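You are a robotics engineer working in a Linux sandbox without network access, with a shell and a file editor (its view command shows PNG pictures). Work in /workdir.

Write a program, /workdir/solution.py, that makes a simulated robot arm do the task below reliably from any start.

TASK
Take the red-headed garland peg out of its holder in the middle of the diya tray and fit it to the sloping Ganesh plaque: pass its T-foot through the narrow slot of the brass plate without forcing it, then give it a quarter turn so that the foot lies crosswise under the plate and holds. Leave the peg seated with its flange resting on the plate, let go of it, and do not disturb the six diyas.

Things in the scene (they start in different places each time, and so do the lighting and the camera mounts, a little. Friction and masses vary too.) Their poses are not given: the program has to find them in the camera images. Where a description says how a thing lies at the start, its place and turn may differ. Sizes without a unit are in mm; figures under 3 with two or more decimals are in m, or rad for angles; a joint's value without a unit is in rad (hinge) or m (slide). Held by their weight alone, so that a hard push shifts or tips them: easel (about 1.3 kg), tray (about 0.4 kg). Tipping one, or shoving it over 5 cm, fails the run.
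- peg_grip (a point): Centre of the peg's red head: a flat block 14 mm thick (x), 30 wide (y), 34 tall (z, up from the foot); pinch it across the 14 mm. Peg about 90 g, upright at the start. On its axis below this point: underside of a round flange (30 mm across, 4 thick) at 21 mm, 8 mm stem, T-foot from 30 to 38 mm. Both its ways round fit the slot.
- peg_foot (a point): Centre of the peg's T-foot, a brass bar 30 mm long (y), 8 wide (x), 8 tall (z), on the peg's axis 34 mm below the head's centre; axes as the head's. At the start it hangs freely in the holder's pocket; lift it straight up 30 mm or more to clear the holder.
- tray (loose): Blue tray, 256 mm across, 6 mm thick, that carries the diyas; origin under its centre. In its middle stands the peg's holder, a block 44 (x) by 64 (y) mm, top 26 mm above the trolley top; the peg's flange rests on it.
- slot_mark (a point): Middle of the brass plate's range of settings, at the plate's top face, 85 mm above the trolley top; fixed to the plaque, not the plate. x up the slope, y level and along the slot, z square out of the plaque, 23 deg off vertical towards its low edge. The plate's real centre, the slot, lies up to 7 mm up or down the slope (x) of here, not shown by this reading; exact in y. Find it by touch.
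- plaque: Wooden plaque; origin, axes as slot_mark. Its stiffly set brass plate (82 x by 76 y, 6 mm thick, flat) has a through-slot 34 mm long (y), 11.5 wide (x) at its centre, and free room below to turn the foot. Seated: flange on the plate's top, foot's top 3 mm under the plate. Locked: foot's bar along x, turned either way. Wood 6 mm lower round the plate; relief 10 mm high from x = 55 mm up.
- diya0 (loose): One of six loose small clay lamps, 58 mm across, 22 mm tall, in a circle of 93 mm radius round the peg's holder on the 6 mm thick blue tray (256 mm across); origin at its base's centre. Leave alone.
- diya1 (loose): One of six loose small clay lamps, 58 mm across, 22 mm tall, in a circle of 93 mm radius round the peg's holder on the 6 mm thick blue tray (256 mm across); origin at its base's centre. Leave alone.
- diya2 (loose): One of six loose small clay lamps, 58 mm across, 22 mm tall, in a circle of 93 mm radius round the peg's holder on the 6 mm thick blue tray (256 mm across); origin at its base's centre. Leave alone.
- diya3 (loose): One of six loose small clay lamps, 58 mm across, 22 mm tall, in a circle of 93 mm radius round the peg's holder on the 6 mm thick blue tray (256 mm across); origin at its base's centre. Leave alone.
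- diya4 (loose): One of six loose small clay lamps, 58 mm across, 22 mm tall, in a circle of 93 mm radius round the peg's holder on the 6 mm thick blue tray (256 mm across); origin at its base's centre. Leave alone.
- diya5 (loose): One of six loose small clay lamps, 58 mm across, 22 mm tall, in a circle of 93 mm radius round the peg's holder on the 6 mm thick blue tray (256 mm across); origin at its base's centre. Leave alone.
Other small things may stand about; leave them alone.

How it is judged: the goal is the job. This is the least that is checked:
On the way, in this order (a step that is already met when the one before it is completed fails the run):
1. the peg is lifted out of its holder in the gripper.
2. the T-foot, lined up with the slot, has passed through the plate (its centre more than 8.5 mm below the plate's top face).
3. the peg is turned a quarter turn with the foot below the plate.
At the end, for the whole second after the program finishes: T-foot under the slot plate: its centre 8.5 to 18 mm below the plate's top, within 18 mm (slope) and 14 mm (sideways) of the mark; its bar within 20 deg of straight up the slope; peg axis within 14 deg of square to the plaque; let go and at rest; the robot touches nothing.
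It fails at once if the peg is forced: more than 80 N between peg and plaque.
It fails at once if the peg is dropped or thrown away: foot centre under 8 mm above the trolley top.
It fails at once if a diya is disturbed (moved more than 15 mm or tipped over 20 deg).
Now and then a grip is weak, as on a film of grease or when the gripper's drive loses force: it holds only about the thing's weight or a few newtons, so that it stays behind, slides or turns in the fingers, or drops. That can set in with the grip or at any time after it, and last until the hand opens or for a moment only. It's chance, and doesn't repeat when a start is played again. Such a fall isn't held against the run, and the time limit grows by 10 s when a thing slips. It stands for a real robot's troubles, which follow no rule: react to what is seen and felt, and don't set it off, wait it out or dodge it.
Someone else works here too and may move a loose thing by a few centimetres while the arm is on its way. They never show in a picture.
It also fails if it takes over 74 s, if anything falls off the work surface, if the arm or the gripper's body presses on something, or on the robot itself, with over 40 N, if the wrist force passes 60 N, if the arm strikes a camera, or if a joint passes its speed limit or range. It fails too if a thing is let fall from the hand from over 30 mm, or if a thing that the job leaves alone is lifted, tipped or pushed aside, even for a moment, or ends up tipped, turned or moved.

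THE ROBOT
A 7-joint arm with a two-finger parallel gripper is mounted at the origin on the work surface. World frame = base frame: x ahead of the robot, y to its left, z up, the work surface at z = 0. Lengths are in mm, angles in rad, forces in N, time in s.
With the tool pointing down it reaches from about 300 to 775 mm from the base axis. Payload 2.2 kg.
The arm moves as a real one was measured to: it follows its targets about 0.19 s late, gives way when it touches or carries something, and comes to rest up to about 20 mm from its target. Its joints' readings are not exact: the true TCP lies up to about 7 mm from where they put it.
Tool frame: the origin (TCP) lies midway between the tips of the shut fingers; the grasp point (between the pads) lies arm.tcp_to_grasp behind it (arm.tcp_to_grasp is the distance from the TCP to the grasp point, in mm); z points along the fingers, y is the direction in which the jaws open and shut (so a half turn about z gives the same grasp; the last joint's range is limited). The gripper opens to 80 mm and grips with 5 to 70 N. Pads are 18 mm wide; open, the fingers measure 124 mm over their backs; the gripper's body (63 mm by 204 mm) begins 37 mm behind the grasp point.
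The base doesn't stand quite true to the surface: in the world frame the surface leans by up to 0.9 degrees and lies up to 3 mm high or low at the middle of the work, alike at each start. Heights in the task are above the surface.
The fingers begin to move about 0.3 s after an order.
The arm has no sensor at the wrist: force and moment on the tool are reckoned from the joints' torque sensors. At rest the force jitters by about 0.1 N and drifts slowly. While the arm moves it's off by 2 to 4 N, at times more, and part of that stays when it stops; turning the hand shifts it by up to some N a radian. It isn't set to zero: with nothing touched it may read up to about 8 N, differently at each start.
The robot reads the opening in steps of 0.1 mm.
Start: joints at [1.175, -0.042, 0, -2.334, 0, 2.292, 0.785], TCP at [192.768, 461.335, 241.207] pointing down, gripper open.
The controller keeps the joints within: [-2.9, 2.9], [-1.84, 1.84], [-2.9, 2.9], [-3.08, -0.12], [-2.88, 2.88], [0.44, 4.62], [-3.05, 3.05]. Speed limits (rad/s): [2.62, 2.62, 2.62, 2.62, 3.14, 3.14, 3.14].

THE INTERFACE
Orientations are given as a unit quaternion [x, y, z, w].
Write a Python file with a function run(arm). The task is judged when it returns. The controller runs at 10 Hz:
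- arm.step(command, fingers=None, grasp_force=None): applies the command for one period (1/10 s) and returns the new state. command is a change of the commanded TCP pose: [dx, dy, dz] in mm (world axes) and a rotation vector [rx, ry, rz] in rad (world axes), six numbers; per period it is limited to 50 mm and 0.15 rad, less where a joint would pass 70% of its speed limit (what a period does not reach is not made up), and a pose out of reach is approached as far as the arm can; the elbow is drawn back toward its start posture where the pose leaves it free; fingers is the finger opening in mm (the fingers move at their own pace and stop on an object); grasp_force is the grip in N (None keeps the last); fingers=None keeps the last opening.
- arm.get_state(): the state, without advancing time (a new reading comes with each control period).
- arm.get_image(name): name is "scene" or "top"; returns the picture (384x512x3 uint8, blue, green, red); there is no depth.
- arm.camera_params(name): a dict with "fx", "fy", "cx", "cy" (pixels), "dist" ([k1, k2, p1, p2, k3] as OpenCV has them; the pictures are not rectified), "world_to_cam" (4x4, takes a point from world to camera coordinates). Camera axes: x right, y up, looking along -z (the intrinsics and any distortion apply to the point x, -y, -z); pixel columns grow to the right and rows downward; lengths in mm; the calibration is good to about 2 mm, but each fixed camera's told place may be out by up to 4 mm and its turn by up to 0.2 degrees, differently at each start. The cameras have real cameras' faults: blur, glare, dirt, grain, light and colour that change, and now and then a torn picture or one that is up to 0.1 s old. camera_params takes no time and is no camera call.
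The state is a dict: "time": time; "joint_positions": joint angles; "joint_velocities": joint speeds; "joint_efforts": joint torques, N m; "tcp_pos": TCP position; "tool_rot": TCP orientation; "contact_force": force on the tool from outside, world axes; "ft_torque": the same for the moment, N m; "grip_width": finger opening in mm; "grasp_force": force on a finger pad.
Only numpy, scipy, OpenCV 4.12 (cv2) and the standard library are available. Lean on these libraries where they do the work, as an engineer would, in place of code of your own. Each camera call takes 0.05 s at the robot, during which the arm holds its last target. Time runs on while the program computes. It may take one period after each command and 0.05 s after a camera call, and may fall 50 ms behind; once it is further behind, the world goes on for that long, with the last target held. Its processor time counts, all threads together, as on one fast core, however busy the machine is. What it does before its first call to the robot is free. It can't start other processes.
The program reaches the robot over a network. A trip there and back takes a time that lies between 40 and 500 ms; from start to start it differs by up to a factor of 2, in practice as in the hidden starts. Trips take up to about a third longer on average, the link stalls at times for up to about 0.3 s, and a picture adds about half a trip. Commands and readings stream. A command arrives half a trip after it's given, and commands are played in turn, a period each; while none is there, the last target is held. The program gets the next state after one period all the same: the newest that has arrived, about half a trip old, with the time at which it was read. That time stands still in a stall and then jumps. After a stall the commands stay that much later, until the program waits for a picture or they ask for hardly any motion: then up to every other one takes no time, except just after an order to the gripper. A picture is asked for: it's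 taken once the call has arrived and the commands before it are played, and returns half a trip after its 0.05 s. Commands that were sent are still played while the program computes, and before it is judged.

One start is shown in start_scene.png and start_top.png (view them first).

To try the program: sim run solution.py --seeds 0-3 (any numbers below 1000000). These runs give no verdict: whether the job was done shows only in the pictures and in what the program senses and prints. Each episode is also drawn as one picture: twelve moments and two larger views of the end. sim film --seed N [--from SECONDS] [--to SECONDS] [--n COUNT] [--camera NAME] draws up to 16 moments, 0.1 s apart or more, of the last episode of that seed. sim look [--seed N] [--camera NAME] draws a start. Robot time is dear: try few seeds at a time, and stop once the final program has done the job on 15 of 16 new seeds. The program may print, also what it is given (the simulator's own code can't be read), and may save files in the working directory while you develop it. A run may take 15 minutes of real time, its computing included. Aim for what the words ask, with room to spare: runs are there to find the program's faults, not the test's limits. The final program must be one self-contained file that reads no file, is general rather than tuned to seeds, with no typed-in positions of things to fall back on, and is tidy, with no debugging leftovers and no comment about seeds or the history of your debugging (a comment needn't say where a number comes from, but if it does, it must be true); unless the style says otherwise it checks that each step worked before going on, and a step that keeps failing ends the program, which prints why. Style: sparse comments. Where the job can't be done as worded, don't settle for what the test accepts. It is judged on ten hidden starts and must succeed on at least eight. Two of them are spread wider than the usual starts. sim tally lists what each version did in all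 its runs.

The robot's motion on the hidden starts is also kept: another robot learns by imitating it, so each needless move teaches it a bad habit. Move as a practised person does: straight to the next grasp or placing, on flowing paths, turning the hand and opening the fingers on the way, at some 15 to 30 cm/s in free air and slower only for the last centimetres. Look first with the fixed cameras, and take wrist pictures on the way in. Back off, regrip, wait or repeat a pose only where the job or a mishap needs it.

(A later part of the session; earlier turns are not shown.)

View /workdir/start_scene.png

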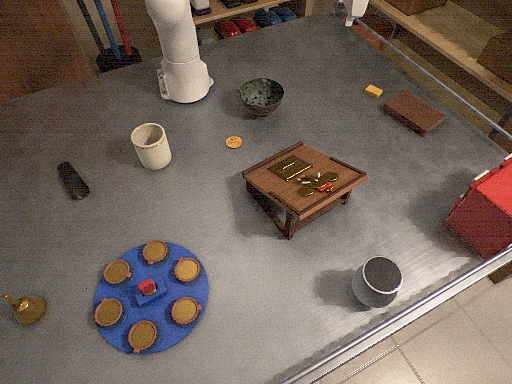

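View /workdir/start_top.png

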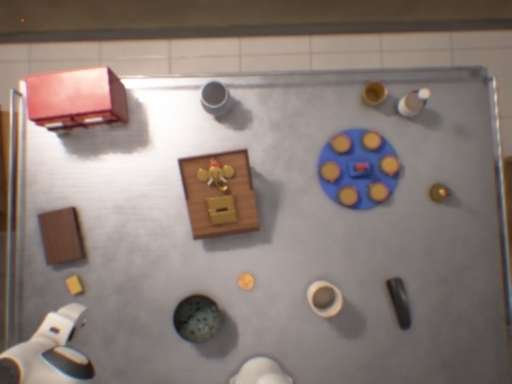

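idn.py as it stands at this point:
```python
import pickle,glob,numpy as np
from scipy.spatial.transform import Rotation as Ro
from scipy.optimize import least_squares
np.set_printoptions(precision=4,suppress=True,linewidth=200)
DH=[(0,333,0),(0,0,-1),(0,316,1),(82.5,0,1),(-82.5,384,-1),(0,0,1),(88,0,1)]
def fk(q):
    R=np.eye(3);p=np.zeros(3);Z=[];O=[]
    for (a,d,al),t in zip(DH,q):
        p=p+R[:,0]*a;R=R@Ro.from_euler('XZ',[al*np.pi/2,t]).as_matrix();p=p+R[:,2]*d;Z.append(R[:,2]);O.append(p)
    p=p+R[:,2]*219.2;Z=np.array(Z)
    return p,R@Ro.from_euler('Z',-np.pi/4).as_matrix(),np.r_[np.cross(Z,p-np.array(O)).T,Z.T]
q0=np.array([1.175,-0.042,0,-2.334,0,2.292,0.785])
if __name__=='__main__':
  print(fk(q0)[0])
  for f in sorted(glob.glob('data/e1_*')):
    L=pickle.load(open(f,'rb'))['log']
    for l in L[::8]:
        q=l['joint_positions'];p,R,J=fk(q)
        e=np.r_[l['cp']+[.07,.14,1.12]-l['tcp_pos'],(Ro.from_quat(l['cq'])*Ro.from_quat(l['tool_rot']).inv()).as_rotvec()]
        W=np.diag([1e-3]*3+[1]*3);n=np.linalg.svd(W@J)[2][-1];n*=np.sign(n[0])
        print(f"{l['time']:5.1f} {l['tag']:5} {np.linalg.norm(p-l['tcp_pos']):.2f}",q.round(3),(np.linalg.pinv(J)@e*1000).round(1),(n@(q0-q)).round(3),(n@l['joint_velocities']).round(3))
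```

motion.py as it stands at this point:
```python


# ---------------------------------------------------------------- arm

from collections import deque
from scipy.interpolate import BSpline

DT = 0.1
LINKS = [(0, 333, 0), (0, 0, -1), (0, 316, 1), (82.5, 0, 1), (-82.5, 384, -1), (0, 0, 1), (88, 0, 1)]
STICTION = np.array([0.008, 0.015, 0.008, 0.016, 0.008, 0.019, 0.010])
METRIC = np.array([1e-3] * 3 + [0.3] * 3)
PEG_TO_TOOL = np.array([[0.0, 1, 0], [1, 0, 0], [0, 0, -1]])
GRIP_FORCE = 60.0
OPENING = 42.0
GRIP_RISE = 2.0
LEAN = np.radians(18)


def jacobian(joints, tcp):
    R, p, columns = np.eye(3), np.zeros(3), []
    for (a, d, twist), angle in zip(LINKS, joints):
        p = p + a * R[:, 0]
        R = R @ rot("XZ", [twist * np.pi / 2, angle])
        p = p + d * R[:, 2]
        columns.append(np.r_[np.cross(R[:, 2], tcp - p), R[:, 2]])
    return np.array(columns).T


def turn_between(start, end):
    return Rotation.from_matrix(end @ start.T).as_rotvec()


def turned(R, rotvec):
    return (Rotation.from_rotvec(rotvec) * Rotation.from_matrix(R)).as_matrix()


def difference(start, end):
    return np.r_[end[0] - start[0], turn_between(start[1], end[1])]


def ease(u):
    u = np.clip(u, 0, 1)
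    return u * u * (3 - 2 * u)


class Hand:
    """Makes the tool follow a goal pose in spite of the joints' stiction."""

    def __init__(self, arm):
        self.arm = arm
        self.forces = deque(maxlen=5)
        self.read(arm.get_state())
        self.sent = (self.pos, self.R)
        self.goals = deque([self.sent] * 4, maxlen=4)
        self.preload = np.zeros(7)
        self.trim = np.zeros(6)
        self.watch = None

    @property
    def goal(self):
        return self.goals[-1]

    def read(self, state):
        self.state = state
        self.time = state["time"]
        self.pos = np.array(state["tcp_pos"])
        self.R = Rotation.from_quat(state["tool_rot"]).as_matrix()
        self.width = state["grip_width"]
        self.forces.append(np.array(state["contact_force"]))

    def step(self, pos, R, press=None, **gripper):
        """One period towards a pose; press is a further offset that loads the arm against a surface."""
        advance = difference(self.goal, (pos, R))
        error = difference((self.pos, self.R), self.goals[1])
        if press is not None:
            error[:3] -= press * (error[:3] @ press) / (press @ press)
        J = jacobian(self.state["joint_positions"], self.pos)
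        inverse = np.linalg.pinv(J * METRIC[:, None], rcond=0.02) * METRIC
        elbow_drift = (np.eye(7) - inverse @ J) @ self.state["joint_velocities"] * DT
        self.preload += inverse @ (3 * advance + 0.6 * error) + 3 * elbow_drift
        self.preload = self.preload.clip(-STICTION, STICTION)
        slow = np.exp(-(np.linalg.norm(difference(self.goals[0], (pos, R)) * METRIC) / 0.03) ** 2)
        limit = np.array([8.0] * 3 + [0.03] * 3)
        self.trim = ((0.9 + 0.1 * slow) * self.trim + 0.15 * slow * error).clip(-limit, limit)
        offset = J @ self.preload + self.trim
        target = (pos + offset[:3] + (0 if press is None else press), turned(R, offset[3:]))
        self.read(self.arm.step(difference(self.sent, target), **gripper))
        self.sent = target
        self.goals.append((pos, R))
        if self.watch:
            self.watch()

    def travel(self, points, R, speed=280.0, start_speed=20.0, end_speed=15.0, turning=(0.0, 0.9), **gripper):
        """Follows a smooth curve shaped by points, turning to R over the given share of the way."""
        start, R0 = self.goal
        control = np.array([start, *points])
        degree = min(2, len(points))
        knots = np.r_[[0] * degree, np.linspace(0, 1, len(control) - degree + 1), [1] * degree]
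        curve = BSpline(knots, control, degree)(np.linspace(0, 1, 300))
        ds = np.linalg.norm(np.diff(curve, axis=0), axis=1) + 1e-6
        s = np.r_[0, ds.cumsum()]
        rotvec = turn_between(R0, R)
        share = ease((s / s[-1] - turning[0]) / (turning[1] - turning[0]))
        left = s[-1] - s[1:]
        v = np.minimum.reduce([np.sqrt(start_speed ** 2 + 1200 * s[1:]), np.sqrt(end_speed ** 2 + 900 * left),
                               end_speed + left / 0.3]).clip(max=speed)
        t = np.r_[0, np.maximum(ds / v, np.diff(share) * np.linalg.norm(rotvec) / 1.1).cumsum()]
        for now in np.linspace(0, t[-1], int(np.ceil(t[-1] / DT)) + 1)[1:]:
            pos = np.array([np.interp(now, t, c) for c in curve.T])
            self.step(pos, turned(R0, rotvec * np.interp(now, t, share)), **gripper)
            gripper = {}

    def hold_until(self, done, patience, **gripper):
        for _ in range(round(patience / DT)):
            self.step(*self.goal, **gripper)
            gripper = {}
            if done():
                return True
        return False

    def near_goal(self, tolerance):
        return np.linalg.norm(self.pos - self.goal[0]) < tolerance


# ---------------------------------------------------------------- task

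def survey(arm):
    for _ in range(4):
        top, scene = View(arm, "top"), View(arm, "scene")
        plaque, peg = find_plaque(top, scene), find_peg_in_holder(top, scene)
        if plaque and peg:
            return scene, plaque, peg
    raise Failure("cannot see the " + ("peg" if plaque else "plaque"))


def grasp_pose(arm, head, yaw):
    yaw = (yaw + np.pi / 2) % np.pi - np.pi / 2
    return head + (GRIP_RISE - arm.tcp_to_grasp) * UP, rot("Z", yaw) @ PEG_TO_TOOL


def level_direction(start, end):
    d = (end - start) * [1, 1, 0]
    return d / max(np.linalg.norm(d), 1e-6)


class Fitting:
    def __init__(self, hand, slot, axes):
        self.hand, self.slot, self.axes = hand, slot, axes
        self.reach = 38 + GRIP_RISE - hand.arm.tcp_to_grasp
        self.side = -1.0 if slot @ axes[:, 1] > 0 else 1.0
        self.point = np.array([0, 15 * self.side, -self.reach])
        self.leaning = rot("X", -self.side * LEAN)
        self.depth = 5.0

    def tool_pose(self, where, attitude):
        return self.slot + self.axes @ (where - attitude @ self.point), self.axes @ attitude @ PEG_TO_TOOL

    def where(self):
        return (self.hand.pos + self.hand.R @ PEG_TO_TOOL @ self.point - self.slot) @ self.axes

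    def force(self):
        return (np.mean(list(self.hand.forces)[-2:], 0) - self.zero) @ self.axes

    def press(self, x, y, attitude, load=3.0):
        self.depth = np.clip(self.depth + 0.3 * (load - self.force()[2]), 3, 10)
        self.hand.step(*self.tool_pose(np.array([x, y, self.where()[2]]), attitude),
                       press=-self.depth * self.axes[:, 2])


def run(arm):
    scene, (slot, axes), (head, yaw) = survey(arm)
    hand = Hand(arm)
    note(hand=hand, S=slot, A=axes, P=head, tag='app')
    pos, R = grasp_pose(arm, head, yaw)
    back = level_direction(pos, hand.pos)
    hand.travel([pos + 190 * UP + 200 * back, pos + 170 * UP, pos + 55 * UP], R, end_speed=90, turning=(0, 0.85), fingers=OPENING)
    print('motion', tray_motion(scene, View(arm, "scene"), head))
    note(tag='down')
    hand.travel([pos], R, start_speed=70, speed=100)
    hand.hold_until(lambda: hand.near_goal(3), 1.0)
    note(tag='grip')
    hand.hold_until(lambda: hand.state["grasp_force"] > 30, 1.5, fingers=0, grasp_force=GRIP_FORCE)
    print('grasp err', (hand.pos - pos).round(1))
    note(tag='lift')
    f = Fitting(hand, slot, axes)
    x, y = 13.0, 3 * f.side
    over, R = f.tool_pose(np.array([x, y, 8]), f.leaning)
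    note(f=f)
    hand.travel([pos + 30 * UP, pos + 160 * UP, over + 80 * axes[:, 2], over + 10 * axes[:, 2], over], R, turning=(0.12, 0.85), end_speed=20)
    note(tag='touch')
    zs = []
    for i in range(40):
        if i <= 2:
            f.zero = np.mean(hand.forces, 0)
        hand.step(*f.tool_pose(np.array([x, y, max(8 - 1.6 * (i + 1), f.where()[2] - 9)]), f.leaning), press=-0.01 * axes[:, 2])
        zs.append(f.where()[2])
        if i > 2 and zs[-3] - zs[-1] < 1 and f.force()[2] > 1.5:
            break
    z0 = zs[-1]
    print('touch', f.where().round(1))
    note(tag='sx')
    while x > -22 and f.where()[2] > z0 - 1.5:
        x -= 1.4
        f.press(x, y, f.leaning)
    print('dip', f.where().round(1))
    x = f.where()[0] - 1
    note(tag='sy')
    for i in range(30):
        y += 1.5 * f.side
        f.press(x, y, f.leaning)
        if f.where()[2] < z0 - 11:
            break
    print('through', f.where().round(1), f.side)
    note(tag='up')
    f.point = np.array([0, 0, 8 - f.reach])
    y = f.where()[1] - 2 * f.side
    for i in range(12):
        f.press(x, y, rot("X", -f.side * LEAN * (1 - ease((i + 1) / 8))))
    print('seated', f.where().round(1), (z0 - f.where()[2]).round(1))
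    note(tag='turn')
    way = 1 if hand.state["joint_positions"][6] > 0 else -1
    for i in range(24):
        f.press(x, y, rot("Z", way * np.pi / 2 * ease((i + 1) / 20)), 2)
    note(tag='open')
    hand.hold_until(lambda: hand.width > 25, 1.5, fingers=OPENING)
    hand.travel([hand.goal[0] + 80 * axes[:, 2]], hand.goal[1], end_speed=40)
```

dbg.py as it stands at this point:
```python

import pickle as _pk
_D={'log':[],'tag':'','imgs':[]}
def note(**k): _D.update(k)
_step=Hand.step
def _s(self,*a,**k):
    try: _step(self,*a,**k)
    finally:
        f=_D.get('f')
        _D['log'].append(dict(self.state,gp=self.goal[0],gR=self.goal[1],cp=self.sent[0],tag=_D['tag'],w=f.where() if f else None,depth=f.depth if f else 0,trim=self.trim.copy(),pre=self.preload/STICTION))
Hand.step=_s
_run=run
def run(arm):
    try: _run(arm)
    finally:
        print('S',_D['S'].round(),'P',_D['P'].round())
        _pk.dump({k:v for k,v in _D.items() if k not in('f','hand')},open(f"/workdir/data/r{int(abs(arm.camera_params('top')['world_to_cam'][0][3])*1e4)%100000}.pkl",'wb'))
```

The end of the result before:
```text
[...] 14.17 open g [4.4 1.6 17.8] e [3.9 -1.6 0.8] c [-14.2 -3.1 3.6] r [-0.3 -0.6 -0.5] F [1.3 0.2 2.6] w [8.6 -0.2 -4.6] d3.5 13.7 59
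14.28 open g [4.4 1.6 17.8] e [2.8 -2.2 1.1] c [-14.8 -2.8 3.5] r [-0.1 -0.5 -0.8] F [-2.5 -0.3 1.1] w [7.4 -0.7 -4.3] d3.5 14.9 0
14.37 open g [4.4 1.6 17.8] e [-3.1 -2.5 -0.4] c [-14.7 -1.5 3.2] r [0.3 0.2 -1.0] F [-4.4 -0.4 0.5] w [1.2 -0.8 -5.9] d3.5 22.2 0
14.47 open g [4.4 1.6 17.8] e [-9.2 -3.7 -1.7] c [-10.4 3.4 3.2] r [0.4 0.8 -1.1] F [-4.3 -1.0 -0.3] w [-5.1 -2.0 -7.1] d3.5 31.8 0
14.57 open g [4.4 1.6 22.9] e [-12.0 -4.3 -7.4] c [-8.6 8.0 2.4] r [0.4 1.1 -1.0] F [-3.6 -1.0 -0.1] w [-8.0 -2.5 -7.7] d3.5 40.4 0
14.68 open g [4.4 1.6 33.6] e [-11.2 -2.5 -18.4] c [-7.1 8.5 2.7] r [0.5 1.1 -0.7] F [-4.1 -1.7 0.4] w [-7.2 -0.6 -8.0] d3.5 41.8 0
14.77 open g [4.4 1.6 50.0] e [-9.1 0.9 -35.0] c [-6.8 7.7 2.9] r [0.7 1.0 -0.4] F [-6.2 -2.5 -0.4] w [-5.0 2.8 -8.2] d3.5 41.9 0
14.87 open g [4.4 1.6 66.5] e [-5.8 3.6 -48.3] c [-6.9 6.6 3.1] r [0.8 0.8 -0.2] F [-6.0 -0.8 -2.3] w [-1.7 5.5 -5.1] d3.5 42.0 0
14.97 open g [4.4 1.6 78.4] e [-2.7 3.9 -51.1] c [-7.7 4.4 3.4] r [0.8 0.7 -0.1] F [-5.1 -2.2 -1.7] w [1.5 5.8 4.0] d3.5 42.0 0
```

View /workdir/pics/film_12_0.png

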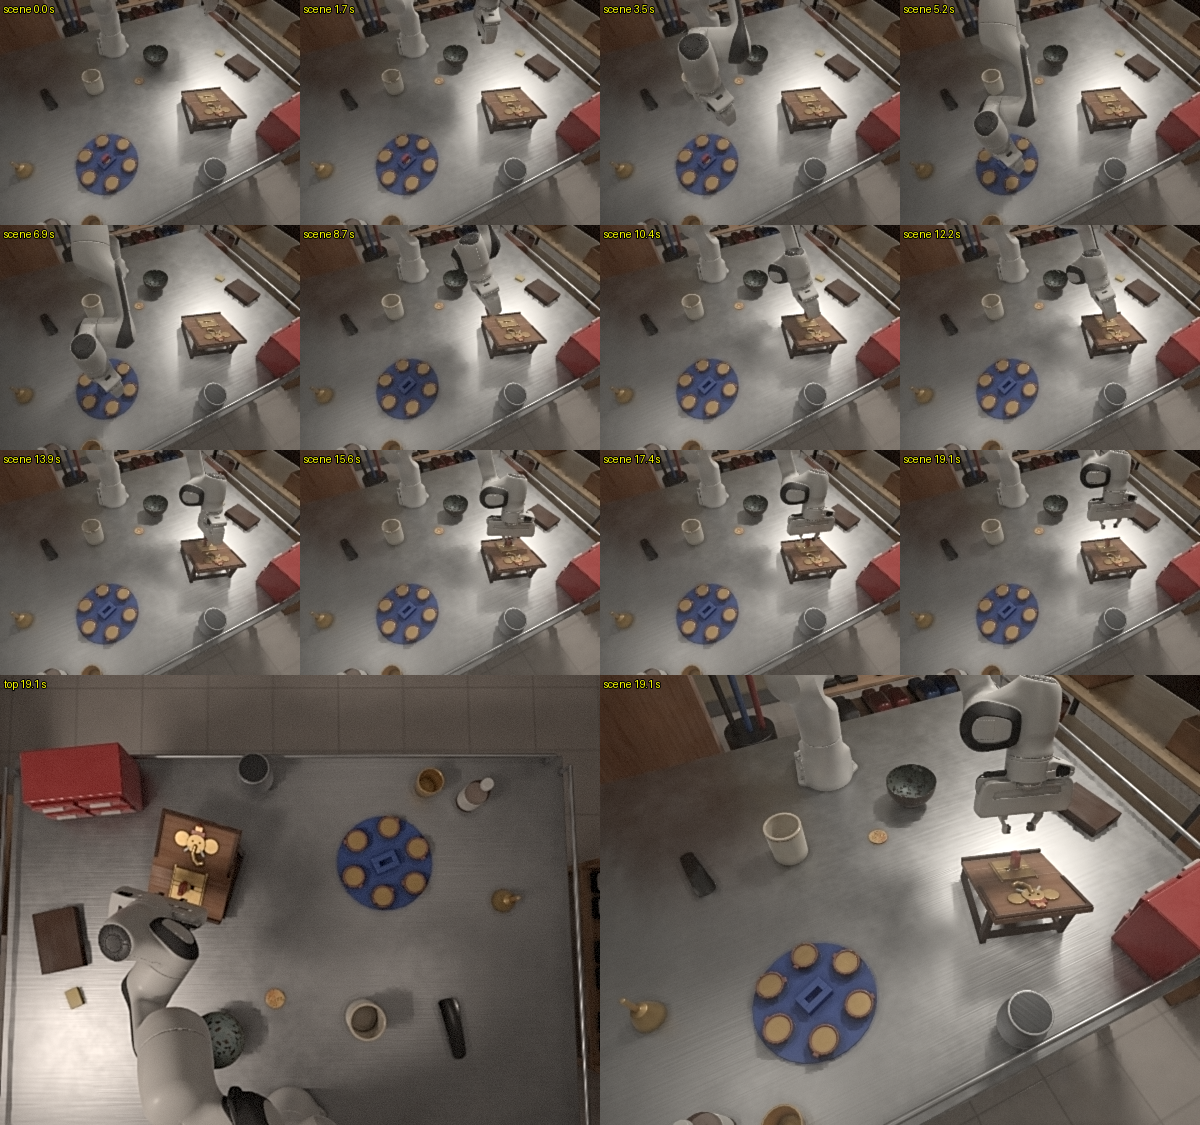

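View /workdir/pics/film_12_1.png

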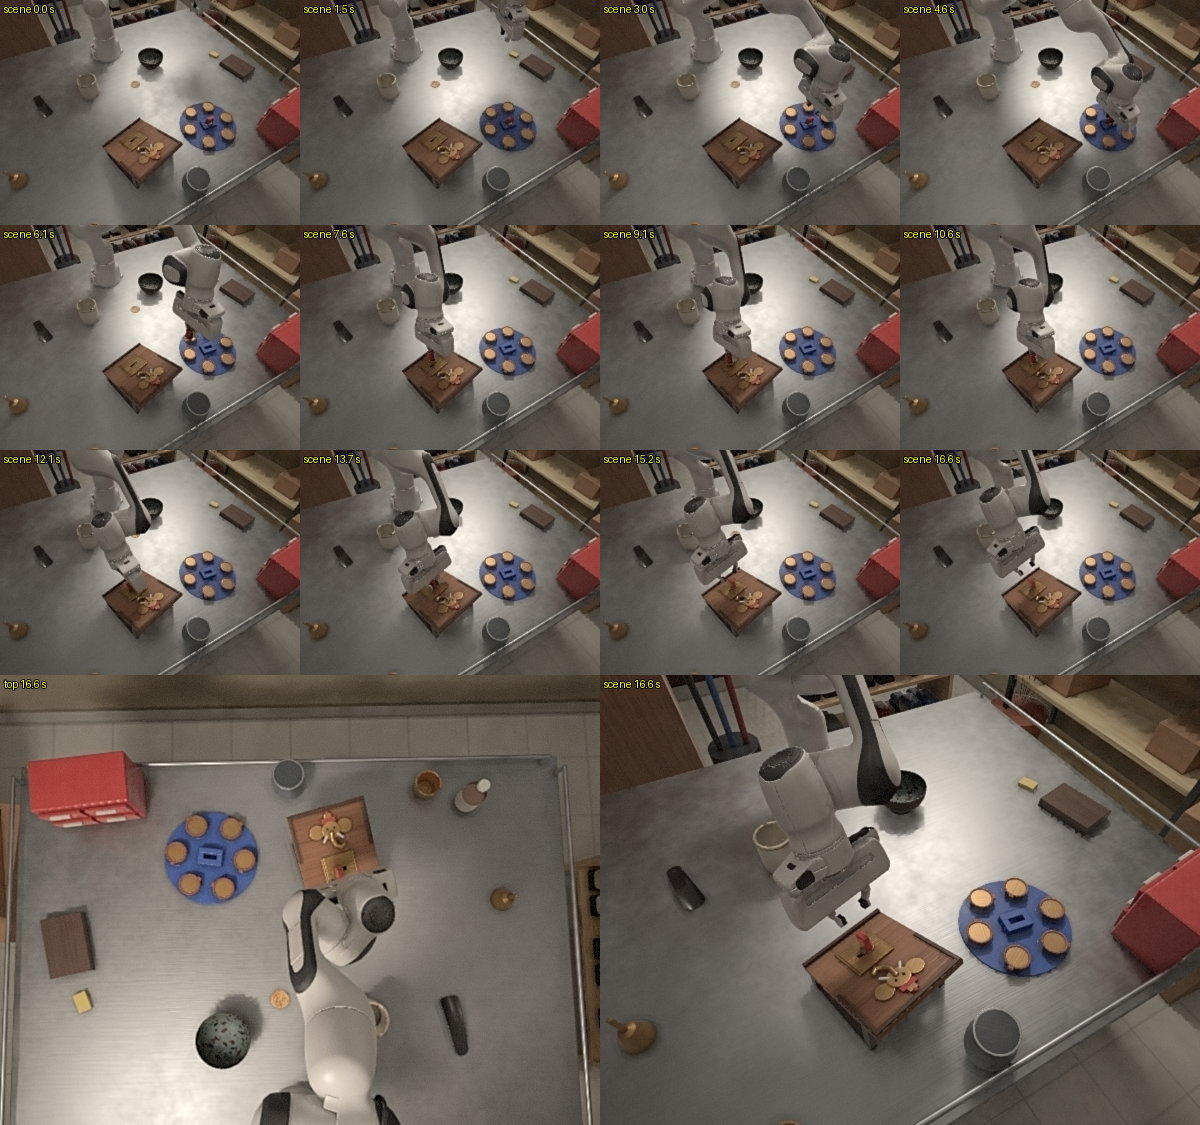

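```bash
cd /workdir; which gcc cc clang; cat > id3.py <<'E'
from idn import *
X=[];Y=[]
for f in sorted(glob.glob('data/e1_*')):
    for l in pickle.load(open(f,'rb'))['log']:
        if l['tag'] in('a','tr','slide','sw'):continue
        q=l['joint_positions'];J=fk(q)[2];n=np.linalg.svd(J)[2][-1]
        X.append(n*(q0-q));Y.append(n@l['joint_velocities'])
X=np.array(X);Y=np.array(Y)
for cols in([0,1,2,3,4,5,6],[0,2,4,6],[0,2],[2],[0,2,4]):
    c=np.linalg.lstsq(X[:,cols],Y,rcond=None)[0];print(cols,c,np.std(X[:,cols]@c-Y),Y.std())
for k in(3,4,5,6,7):
    x=X[:,:k].sum(1);c=x@Y/(x@x);print(k,c,np.std(c*x-Y))
E
python3 id3.py
```

```text
[0, 1, 2, 3, 4, 5, 6] [ 0.0099 -0.0605  0.5738 -3.3133  0.8657  1.8394 -0.0008] 0.012625333946172452 0.03631989807619112
[0, 2, 4, 6] [0.0095 0.6021 0.4178 0.0023] 0.013061335151683092 0.03631989807619112
[0, 2] [-0.0402  0.0292] 0.03738790533077476 0.03631989807619112
[2] [-0.0042] 0.036474320935241826 0.03631989807619112
[0, 2, 4] [0.0072 0.6012 0.4192] 0.013070928128474607 0.03631989807619112
3 -0.03482464866655097 0.03880199123709491
4 -0.034650556035780246 0.03885631229644024
5 -0.031124428971354787 0.03897405006477297
6 -0.032154616773911925 0.039107957621752315
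7 0.09901409095061312 0.035473168595408555
which: no gcc in (/usr/local/sbin:/usr/local/bin:/usr/sbin:/usr/bin:/sbin:/bin)
which: no cc in (/usr/local/sbin:/usr/local/bin:/usr/sbin:/usr/bin:/sbin:/bin)
which: no clang in (/usr/local/sbin:/usr/local/bin:/usr/sbin:/usr/bin:/sbin:/bin)
```

```bash
cd /workdir; cat > id4.py <<'E'
from idn import *
ST=np.array([0.008, 0.015, 0.008, 0.016, 0.008, 0.019, 0.010])
def logs():
    out=[]
    for f in sorted(glob.glob('data/e1_*'))+['data/r32742.pkl','data/r26132.pkl']:
        L=pickle.load(open(f,'rb'))['log']
        if 'cq' not in L[0]:
            for a,l in zip([L[0]]+L,L):
                l['cq']=(Ro.from_rotvec((fk(a['joint_positions'])[2]@(l['pre']*ST)+l['trim'])[3:])*Ro.from_matrix(l['gR'])).as_quat()
        tags=[l['tag'] for l in L]
        n=tags.index('press')+(25 if '582' in f else 48) if 'press' in tags else tags.index('touch')+5
        out.append(L[:n])
    return out
def qc(L,g3,g5):
    q=q0.copy();out=[]
    dR=Ro.from_matrix(fk(q0)[1]).inv()*Ro.from_quat(L[0]['tool_rot'])
    for l in L:
        for it in range(2):
            p,R,J=fk(q);Ji=np.linalg.pinv(J)
            e=np.r_[l['cp']+[.07,.14,1.12]-p,(Ro.from_quat(l['cq'])*dR.inv()*Ro.from_matrix(R).inv()).as_rotvec()]
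            q=q+Ji@e+((np.eye(7)-Ji@J)@((q0-q)*[0,0,g3,0,g5,0,0]) if it==0 else 0)
        out.append(q)
    return np.array(out)
LL=logs();Qs=[np.array([l['joint_positions'] for l in L]) for L in LL]
r=least_squares(lambda g:np.concatenate([(qc(L,*g)[:-3]-Q[3:])[:,[0,2,4]].ravel() for L,Q in zip(LL,Qs)]),[.05,.05],loss='soft_l1',f_scale=.02,diff_step=1e-3,max_nfev=8)
print(r.x,np.abs(r.fun).mean())
C=[qc(L,*r.x) for L in LL]
pickle.dump((LL,Qs,C),open('data/id.pkl','wb'))
for L,Q,c in list(zip(LL,Qs,C))[:2]:
    V=np.gradient(Q,axis=0)*10
    for i in range(40,len(L),9):print(L[i]['tag'],((c-Q)[i]*1000).round(),(V[i]*1000).round())
E
python3 id4.py
```

```text
[0.0708 0.0462] 0.01006659698153345
aw [-27.  -6.  30.  20. -29. -24.  28.] [-103.    0.  123.   17.  -78.    0.   10.]
b [-17.  43.  22.  -1. -14.  64.  23.] [-80. 293. 109. -17. -22. 296.  11.]
bw [-11. -12.  13.  -2. -17.  11.  24.] [-37.   0.  44.   0. -40.   4.  22.]
c [-11.  42.  12.  37. -13.  26.  23.] [-30. 157.  36.  20. -22. 126.   9.]
grip [ -8.   8.   8.  19. -13.   8.  22.] [-21.   0.  25.   0. -24.  -0.  14.]
grip [-12.   8.  13.  18. -18.   8.  25.] [ -9.  -0.  12.   2. -10.   1.   7.]
lift [-13. -55.  14.   1. -21. -40.  26.] [-4. -7.  3. 35. -8. -0.  5.]
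liftw [-14. -28.  17.   5. -23. -42.  27.] [  -0. -132.    1.    4.   -6. -136.    4.]
tr [ -6. -36.  21. -33. -21.  -3.  49.] [-0.  0.  7. -0.  0. -0. 18.]
tr [ 125. -160.    0. -244.  -45.  167.  275.] [ 398. -388.   38. -694.  -12.  521.  778.]
tr [ 168.  -21.  -63.   -7. -158.    3.  350.] [ 635.  -18. -160.  -33. -620.   38. 1374.]
dn [ 21.  53. -27.  27. -55.  19.  68.] [ 38.  76. -64.   7. -68.   0.  81.]
dnw [ 10.   4. -11.  14. -23.  10.  31.] [ 40.  -0. -40.   9.   0.   2.   0.]
ramp [-1.  8. -2. 20.  2.  8.  7.] [  8.   0. -19.   3.  -0.   3.   0.]
rw [ -2.   8.   1.  18.  11.   6. -21.] [ 17.   6. -19.   8.  18.  -0.  -0.]
ramp [ 0.  1.  0.  2.  2. 15. -8.] [ 36.   9. -26.   0.   0.   5.   0.]
ramp [-7. -4.  6. -2.  4. 14. -5.] [ 13.   1. -13.   0.   8.   2.   0.]
ramp [ -7.   9.   9.  21.   6.   3. -10.] [17.  2. -3.  0. 19. -0. -0.]
ramp [-11.   1.   5.   7.   0.  10. -15.] [  6.   0. -17.   0.   0.  -0.   0.]
rw [-11.  -9.   8.  -8.  -2.  17. -19.] [ 4.  0. -9. -4. -0.  6. -0.]
press [-12.   5.   6.   0.   2.  23. -21.] [ 0. 12. -3.  0. -0. 12. -0.]
press [ -9.  12.   3.  10.   6.  20. -24.] [  4.  22. -11.   0.  10.  23.  -6.]
press [ -7.  19.   1.  21.   7.  17. -25.] [  6.  22. -11.  -1.  13.  23.  -9.]
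aw [-23.  10.  24.  34. -21. -33.  -7.] [-35.  -0.  44.   3. -27.  -0.  -0.]
b [-19.  39.  22.   2. -17.  53.  -2.] [-25. 268.  34.  -0. -10. 252.  -0.]
bw [-17.  -8.  19.   1. -20.   8.   7.] [-14.  -0.  16.   0. -13.   1.   0.]
c [-18.  41.  20.  41. -20.  20.   9.] [-11. 157.  12.  38.  -8. 108.  -0.]
grip [-17.   9.  19.  20. -21.   4.  14.] [-7.  0.  8. -0. -7.  0. -0.]
grip [-18.   9.  21.  19. -23.   3.  17.] [-5.  2.  2. 24. -7. 13.  0.]
lift [-18. -55.  22.  -3. -25. -44.  19.] [ -0. -17.   4.  26.   0.  -0.  -0.]
liftw [-18. -23.  22.   4. -25. -41.  21.] [  -0. -115.   -0.    4.   -3. -120.   -0.]
tr [-26. -29.  23. -27. -26.  -7.  11.] [-5.  0. -0.  0. -4. -1.  0.]
tr [ -86. -139.   14. -221.   16.  151. -145.] [-266. -331.    0. -610.    0.  482. -399.]
tr [-137.  -60.   77.  -82.  133.   66. -237.] [-466. -121.  182. -239.  455.  233. -824.]
dn [-26.  23.  37. -22.  53.  65. -71.] [-30.   7.  61. -67.  75.  89. -72.]
dnw [-19.  -0.  20.   1.  21.  19. -38.] [-31.  -0.  33.   0.   0.   6.   0.]
ramp [ -9.   4.  10.   9. -10.  15. -10.] [ -1.   0.   7.  -0. -10.   2.   0.]
rw [-10.   9.  10.  16. -14.   8.  20.] [-13.  -0.  13.   4. -23.  -0.   8.]
ramp [-15.   2.  15.  -4.  -5.  21.   5.] [-41.   9.  33.   0.  -1.  -0.   0.]
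ramp [ -6.  -4.   9. -11.  -6.  26.   7.] [-13.   0.  12.  -1. -11.   2.  -0.]
ramp [ -1. -12.   8. -18.  -7.  27.  21.] [ -0.   0.  15. -13. -10.  16.  20.]
ramp [-8. -7.  5. -8. -7. 18. 13.] [-22.   0.   5.   0. -15.  -0.   0.]
rw [-4. -1.  5.  2. -4. 12. 11.] [-12.  -0.   6.  -0.  -8.  -0.  -0.]
press [-3. 15.  6. 12. -6. 23. 14.] [ -0.  22.   2.   0. -15.  15.   9.]
press [-5. 19.  8. 19. -7. 21. 14.] [ -1.  31.   3.  14. -20.  17.  13.]
press [-8. 20. 11. 19. -8. 21. 14.] [ -2.  29.   4.  14. -23.  16.  16.]
press [-10.  20.  13.  19.  -9.  22.  15.] [ -2.  29.   3.  14. -25.  15.  18.]
press [-12.  20.  15.  19. -12.  22.  17.] [ -0.  30.   2.  16. -28.  15.  20.]
```

```bash
cd /workdir; cat > id5.py <<'E'
from idn import *
LL,Qs,C=pickle.load(open('data/id.pkl','rb'))
rng=np.random.default_rng(0)
def cost(P):
    m,d,b,tf,off,bs=P;tot=0;h=.02
    for L,Q,c in zip(LL,Qs,C):
        T=np.array([l['time'] for l in L]);Tc=T.copy()
        for i in range(1,len(T)):Tc[i]=max(T[i],Tc[i-1]+.095)
        q=np.tile(Q[0],(m.shape[0],1));v=0*q;u=q.copy();R=[]
        for i in range(len(T)-1):
            for _ in range(round((Tc[i+1]-Tc[i])/h)):
                u+=(c[i]-u)*h/(tf+h);w=v+h/m*(u-q+off)
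                v=np.sign(w)*np.maximum(abs(w)-h/m*b*(1-bs*np.tanh(abs(v)/.1)),0)/(1+h*d/m);q=q+h*v
            R.append(q-Q[i+1])
        R=np.array(R);ok=(abs(Tc-T)<.03)[1:]
        tot=tot+np.log1p((R[ok]/.006)**2).mean(0)+np.log1p(((R[4:]-R[:-4])[ok[4:]&ok[:-4]]/.002)**2).mean(0)
    return tot
mu=np.array([.02,.2,.015,.05,0,0])[:,None,None]*np.ones(7);sd=np.array([.012,.06,.006,.03,.003,.3])[:,None,None]*np.ones(7)
for it in range(35):
    P=mu+sd*rng.normal(size=(6,200,7));P[:4]=P[:4].clip(1e-3);P[5]=P[5].clip(-1,.9);c=cost(P);k=np.argsort(c,0)[:30]
    E=np.take_along_axis(P,k[None].repeat(6,0),1);mu=E.mean(1,keepdims=True);sd=.5*sd+.55*E.std(1,keepdims=True)
print(mu[:,0],c.min(0));np.save('data/par.npy',mu[:,0])
E
time python3 id5.py
```

```text
[[ 0.0097  0.0134  0.0135  0.0173  0.0073  0.0126  0.0081]
 [ 0.1788  0.1699  0.1324  0.2248  0.1461  0.1664  0.1629]
 [ 0.007   0.0221  0.0054  0.0152  0.0153  0.0235  0.0241]
 [ 0.0687  0.1196  0.0842  0.072   0.0571  0.0685  0.0616]
 [ 0.0031  0.0141 -0.0061 -0.0013 -0.0062  0.0099  0.0058]
 [ 0.8448  0.1236 -0.2911 -0.0929 -0.1691  0.1357  0.121 ]] [8.11   7.935  7.4205 9.1611 6.2596 8.1146 6.9658]

real	0m5.147s
user	0m5.274s
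sys	0m0.318s
```

```bash
cd /workdir; python3 - <<'E'
s=open('motion.py').read()
s=s[:s.index('# ---------------------------------------------------------------- task')]
s=s.replace("[0.008, 0.015, 0.008, 0.016, 0.008, 0.019, 0.010]","[0.005, 0.009, 0.005, 0.012, 0.004, 0.013, 0.008]").replace("radians(18)","radians(16)")
a=s.index("    def step(self");b=s.index("    def travel")
s=s[:a]+'''    def step(self, pos, R, press=None, correct=True, **gripper):
        """One period towards a pose; press is a further offset that loads the arm against a surface."""
        J = jacobian(self.state["joint_positions"], self.pos)
        inverse = np.linalg.pinv(J * METRIC[:, None], rcond=0.02) * METRIC
        self.preload += 2 * inverse @ difference(self.goal, (pos, R))
        if correct:
            # The arm runs late, so it is compared with an earlier goal.
            error = difference((self.pos, self.R), self.goals[2])
            if press is not None:
                error[:3] -= press * (error[:3] @ press) / (press @ press)
            slow = np.exp(-(np.linalg.norm(difference(self.goals[0], (pos, R)) * METRIC) / 0.025) ** 2)
            self.preload += 0.25 * inverse @ error
            self.trim = ((0.9 + 0.1 * slow) * self.trim + 0.12 * slow * error).clip(-MAX_TRIM, MAX_TRIM)
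        self.preload = self.preload.clip(-STICTION, STICTION)
        offset = J @ self.preload + self.trim
        target = (pos + offset[:3] + (0 if press is None else press), turned(R, offset[3:]))
        self.read(self.arm.step(difference(self.sent, target), **gripper))
        self.sent = target
        self.goals.append((pos, R))
        if self.watch:
            self.watch()

'''+s[b:]
s=s.replace("self.step(*self.goal, **gripper)","self.step(*self.goal, correct=correct, **gripper)").replace("patience, **gripper","patience, correct=False, **gripper")
s=s.replace("METRIC = np","MAX_TRIM = np.array([10.0] * 3 + [0.03] * 3)\nMETRIC = np")
open('motion.py','w').write(s)
E
cat > task.py <<'E'
# ---------------------------------------------------------------- task

def survey(arm):
    for _ in range(4):
        top, scene = View(arm, "top"), View(arm, "scene")
        plaque, peg = find_plaque(top, scene), find_peg_in_holder(top, scene)
        if plaque and peg:
            return scene, plaque, peg
    raise Failure("cannot see the " + ("peg" if plaque else "plaque"))


def grasp_pose(arm, head, yaw):
    yaw = (yaw + np.pi / 2) % np.pi - np.pi / 2
    return head + (GRIP_RISE - arm.tcp_to_grasp) * UP, rot("Z", yaw) @ PEG_TO_TOOL


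def level_direction(start, end):
    d = (end - start) * [1, 1, 0]
    return d / max(np.linalg.norm(d), 1e-6)


class Fitting:
    """Finds the slot by touch with the foot's low end, in the plaque's frame."""

    def __init__(self, hand, slot, axes, start):
        self.hand, self.slot, self.axes = hand, slot, axes
        self.normal = axes[:, 2]
        self.side = -1.0 if slot @ axes[:, 1] > 0 else 1.0
        self.point = np.array([0, 15 * self.side, hand.arm.tcp_to_grasp - GRIP_RISE - 38])
        self.attitude = rot("X", -self.side * LEAN)
        self.aim = np.array(start) * [1, self.side, 1.0]
        self.track = deque(maxlen=8)
        self.zero = np.zeros(3)
        self.depth = 4.5
        self.plate = 0.0

    def tool_pose(self):
        return (self.slot + self.axes @ (self.aim - self.attitude @ self.point),
                self.axes @ self.attitude @ PEG_TO_TOOL)

    def where(self):
        return (self.hand.pos + self.hand.R @ PEG_TO_TOOL @ self.point - self.slot) @ self.axes

    def force(self):
        return (np.mean(list(self.hand.forces)[-2:], 0) - self.zero) @ self.axes

    def moved(self, periods):
        """Motion over the last fresh readings; NaN until there are enough of them."""
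        return self.track[-1] - self.track[-1 - periods] if len(self.track) > periods else np.full(3, np.nan)

    def step(self, depth, correct):
        before = self.hand.time
        self.hand.step(*self.tool_pose(), press=-depth * self.normal, correct=correct)
        if self.hand.time > before + DT / 2:
            self.track.append(self.where())

    def press(self, feel=True, correct=False):
        """Keeps a light load on the plate: the easel slides under about 8 N."""
        if feel:
            self.depth = np.clip(self.depth + 0.2 * (3 - self.force()[2]), 3.5, 8)
        self.aim[2] = min(self.aim[2], self.where()[2])
        self.step(self.depth, correct)

    def give_way(self):
        """Lets the slot's walls guide the peg."""
        x = self.where()[0]
        self.aim[0] += 0.3 * (np.clip(self.aim[0], x - 1.5, x + 1.5) - self.aim[0])

    def touch_down(self):
        for i in range(45):
            if i < 4:
                self.zero = np.mean(list(self.hand.forces)[-4:], 0)
            self.aim[2] = max(self.aim[2] - 1.6, self.where()[2] - 10)
            self.step(0.1, correct=True)
            behind = self.where()[2] - self.aim[2]
            if self.moved(2)[2] > -1.5 and behind > 2 and self.force()[2] > 2 or \
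                    self.moved(4)[2] > -1 and behind > 8:
                self.plate = self.aim[2] = self.where()[2]
                return True
            if self.where()[2] < -35:
                break
        return False

    def slide_to_slot(self):
        """Down the slope, where friction cancels the push on the easel, until the foot's end dips."""
        self.aim[0] = self.where()[0] - 2
        for _ in range(45):
            self.aim[0] = max(self.aim[0] - 1.5, self.where()[0] - 14)
            self.press()
            x, _, z = self.where()
            caught = x - self.aim[0] > 13 and self.moved(4)[0] > -1
            if z < self.plate - 1.3 or caught:
                self.aim[0] = x - 1
                return True
            if x < -20:
                break
            self.plate += np.clip(z - self.plate, -0.06, 0.06)
        return False

    def slide_through(self):
        """Along the slot until the foot's high end falls in too."""
        start = self.aim[1]
        for _ in range(36):
            if abs(self.aim[1] - start) < 32:
                self.aim[1] += 1.5 * self.side
            self.give_way()
            self.press()
            if self.where()[2] < self.plate - 10.5:
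                return True
        return False

    def straighten(self):
        middle = self.where()[1] - 13 * self.side
        shift = np.array([0, -self.point[1], 17])
        self.point = self.point + shift
        self.aim += self.attitude @ shift
        self.track.clear()
        self.depth, start = 5.0, self.aim[1]
        for i in range(1, 35):
            done = ease(i / 11)
            self.attitude = rot("X", -self.side * LEAN * (1 - done))
            self.aim[1] = start + (middle - start) * ease(i / 5)
            self.give_way()
            self.press(feel=i > 11)
            if i > 11 and abs(self.moved(2)[2]) < 0.5 and abs(self.where()[2] - self.plate) < 4.5:
                return True
        return False

    def turn(self):
        way = 1 if self.hand.state["joint_positions"][6] > 0 else -1
        self.depth = 4.5
        for i in range(1, 30):
            self.attitude = rot("Z", way * np.pi / 2 * ease(i / 18))
            self.give_way()
            self.press(feel=False)
            if i >= 18 and abs(turn_between(self.hand.R, self.hand.goal[1]) @ self.normal) < 0.06:
                return True
        return False


def run(arm):
    scene, (slot, axes), (head, yaw) = survey(arm)
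    hand = Hand(arm)
    note(hand=hand, S=slot, A=axes, P=head, tag='app')
    pos, R = grasp_pose(arm, head, yaw)
    back = level_direction(pos, hand.pos)
    hand.travel([pos + 190 * UP + 200 * back, pos + 170 * UP, pos + 40 * UP], R, turning=(0, 0.85), fingers=0)
    note(tag='tap')
    for i in range(30):
        hand.step(hand.goal[0] - 1.5 * UP, R, press=-0.1 * UP)
        if i > 3 and hand.pos[2] - hand.goal[0][2] > 6: break
    print('tap', (hand.pos - head - 17 * UP).round(1))
    hand.travel([pos + 100 * UP], R, fingers=OPENING)
    print('motion', tray_motion(scene, View(arm, "scene"), head))
    note(tag='down')
    hand.travel([pos + 3 * UP], R, speed=100)
    hand.hold_until(lambda: hand.near_goal(3.5), 1.0, correct=True)
    note(tag='grip')
    hand.hold_until(lambda: hand.state["grasp_force"] > 30, 1.5, fingers=0, grasp_force=GRIP_FORCE)
    print('grasp err', (hand.pos - pos).round(1), hand.width)
    note(tag='lift')
    f = Fitting(hand, slot, axes, (17, 3, 11))
    over, R = f.tool_pose()
    note(f=f)
    hand.travel([pos + 30 * UP, pos + 160 * UP, over + 80 * axes[:, 2], over + 10 * axes[:, 2], over], R, turning=(0.12, 0.85), end_speed=20)
    for stage in (f.touch_down, f.slide_to_slot, f.slide_through, f.straighten, f.turn):
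        note(tag=stage.__name__[-6:])
        ok = stage()
        print(stage.__name__, ok, round(hand.time, 1), f.where().round(1), round(f.plate, 1), f.side, hand.width, hand.state['grasp_force'])
        if not ok: return
    note(tag='open')
    hand.hold_until(lambda: hand.width > 20, 1.5, fingers=OPENING)
    hand.travel([hand.goal[0] + 80 * axes[:, 2]], hand.goal[1], end_speed=40)
    View(arm, 'scene')
E
cat >> dbg.py <<'E'
_vi=View.__init__
class _Rec:
    def __init__(s,arm): s.a=arm
    def camera_params(s,n): return s.a.camera_params(n)
    def get_image(s,n):
        im=s.a.get_image(n);_D['imgs'].append((n,im,s.a.camera_params(n),s.a.get_state(),_D['tag']));return im
View.__init__=lambda s,arm,n:_vi(s,_Rec(arm),n)
E
sed -i "s/print('S',_D/print('id',int(abs(arm.camera_params('top')['world_to_cam'][0][3])*1e4)%100000,'S',_D/" dbg.py
cat vision.py motion.py task.py dbg.py > dev.py; sim run dev.py --seeds 2-5
```

```text
seed 2: ran (22.56 s, 0.1 s of it while the program computed)
  peaks (forces smoothed over 0.04 s; joint_speed as a share of its limit): {'wrist_N': 8.44, 'joint_speed': 0.33}; upsets: ['easel was moved 19 mm at 11.0 s']
  printed:
    tap [ 0.7 -0.1  6.5]
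    motion (0.8104098439216614, array([0., 0., 0.]), np.float64(0.0))
    grasp err [ 0.2 -0.2  2.3] 13.724
    touch_down True 13.5 [ 19.3  -5.2 -11.6] -11.6 -1.0 13.724 59.70543444156647
    slide_to_slot True 14.3 [ 18.8  -2.5 -10.9] -11.4 -1.0 13.724 59.72590684890747
    slide_through True 16.1 [ 17.4 -21.6 -22. ] -11.4 -1.0 13.724 59.70788776874542
    straighten True 17.6 [20.4 -4.3 -7.1] -11.4 -1.0 13.724 59.710795283317566
    turn True 19.6 [25.1 -7.5 -6.8] -11.4 -1.0 13.724 59.708645939826965
    id 50772 S [633. 155.  85.] P [ 658. -210.   47.]
seed 3: ran (21.62 s, 0.1 s of it while the program computed)
  peaks (forces smoothed over 0.04 s; joint_speed as a share of its limit): {'wrist_N': 10.62, 'joint_speed': 0.62}; upsets: ['easel was moved 25 mm at 9.1 s']
  printed:
    tap [0.7 1.4 3. ]
    motion (0.9258648157119751, array([0., 0., 0.]), np.float64(0.0))
    grasp err [2.3 0.1 2.5] 13.724
    touch_down True 11.0 [17.3  4.1  9.2] 9.2 1.0 13.724 59.01863871171372
    slide_to_slot True 13.1 [-7.7  6.9  7.3] 8.6 1.0 13.724 59.03782529232558
    slide_through True 15.4 [-2.2 31.3 -2.8] 8.6 1.0 13.724 59.020703973365016
    straighten True 16.7 [ 5.1 17.3  4.4] 8.6 1.0 13.724 59.005543638631934
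    turn True 18.7 [ 9.8 11.6  1.5] 8.6 1.0 13.724 59.02194342459552
    id 15324 S [ 553. -133.   85.] P [471. 242.  47.]
seed 4: ran (21.71 s, 0.1 s of it while the program computed)
  peaks (forces smoothed over 0.04 s; joint_speed as a share of its limit): {'wrist_N': 16.82, 'joint_speed': 0.3}
  printed:
    tap [ 1.4 -1.   6.5]
    motion (0.8807534575462341, array([0., 0., 0.]), np.float64(0.0))
    grasp err [-1.6 11.7 -7.8] 27.448
    touch_down True 15.1 [ 19.2  -3.7 -14.2] -14.2 -1.0 27.302 60.000046491622925
    slide_to_slot True 16.1 [  9.    1.7 -16.5] -14.5 -1.0 27.302 59.999722838401794
    slide_through True 16.9 [ 10.1  -6.9 -25.2] -14.5 -1.0 27.448 59.99984622001648
    straighten False 20.3 [15.1  5.6 -5.7] -14.5 -1.0 27.448 60.00017434358597
    id 44487 S [643. 257.  85.] P [ 571. -280.   47.]
seed 5: ran (19.4 s, 0.09 s of it while the program computed)
  peaks (forces smoothed over 0.04 s; joint_speed as a share of its limit): {'wrist_N': 8.24, 'joint_speed': 0.47}
  printed:
    tap [0.3 1.5 3.1]
    motion (0.9088152050971985, array([0., 0., 0.]), np.float64(0.0))
    grasp err [ 1.6 -0.   2.6] 13.870000000000001
    touch_down True 11.6 [17.5  4.3  4.6] 4.6 1.0 13.870000000000001 57.38544626598923
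    slide_to_slot True 12.6 [6.3 5.  1.8] 4.3 1.0 13.870000000000001 57.39052041100422
    slide_through True 13.2 [ 6.1 10.4 -8.8] 4.3 1.0 13.870000000000001 57.39549891761726
    straighten True 14.5 [14.7 -5.9  1.8] 4.3 1.0 13.870000000000001 57.366082418329825
    turn True 16.5 [20.4 -6.9 -1.5] 4.3 1.0 13.724 58.59982470050454
    id 56522 S [ 567. -197.   85.] P [507. 309.  47.]
seed 2 drawn, picture: /workdir/pics/film_16_2.png
seed 3 drawn, picture: /workdir/pics/film_16_3.png
seed 4 drawn, picture: /workdir/pics/film_16_4.png
seed 5 drawn, picture: /workdir/pics/film_16_5.png
4 run
```

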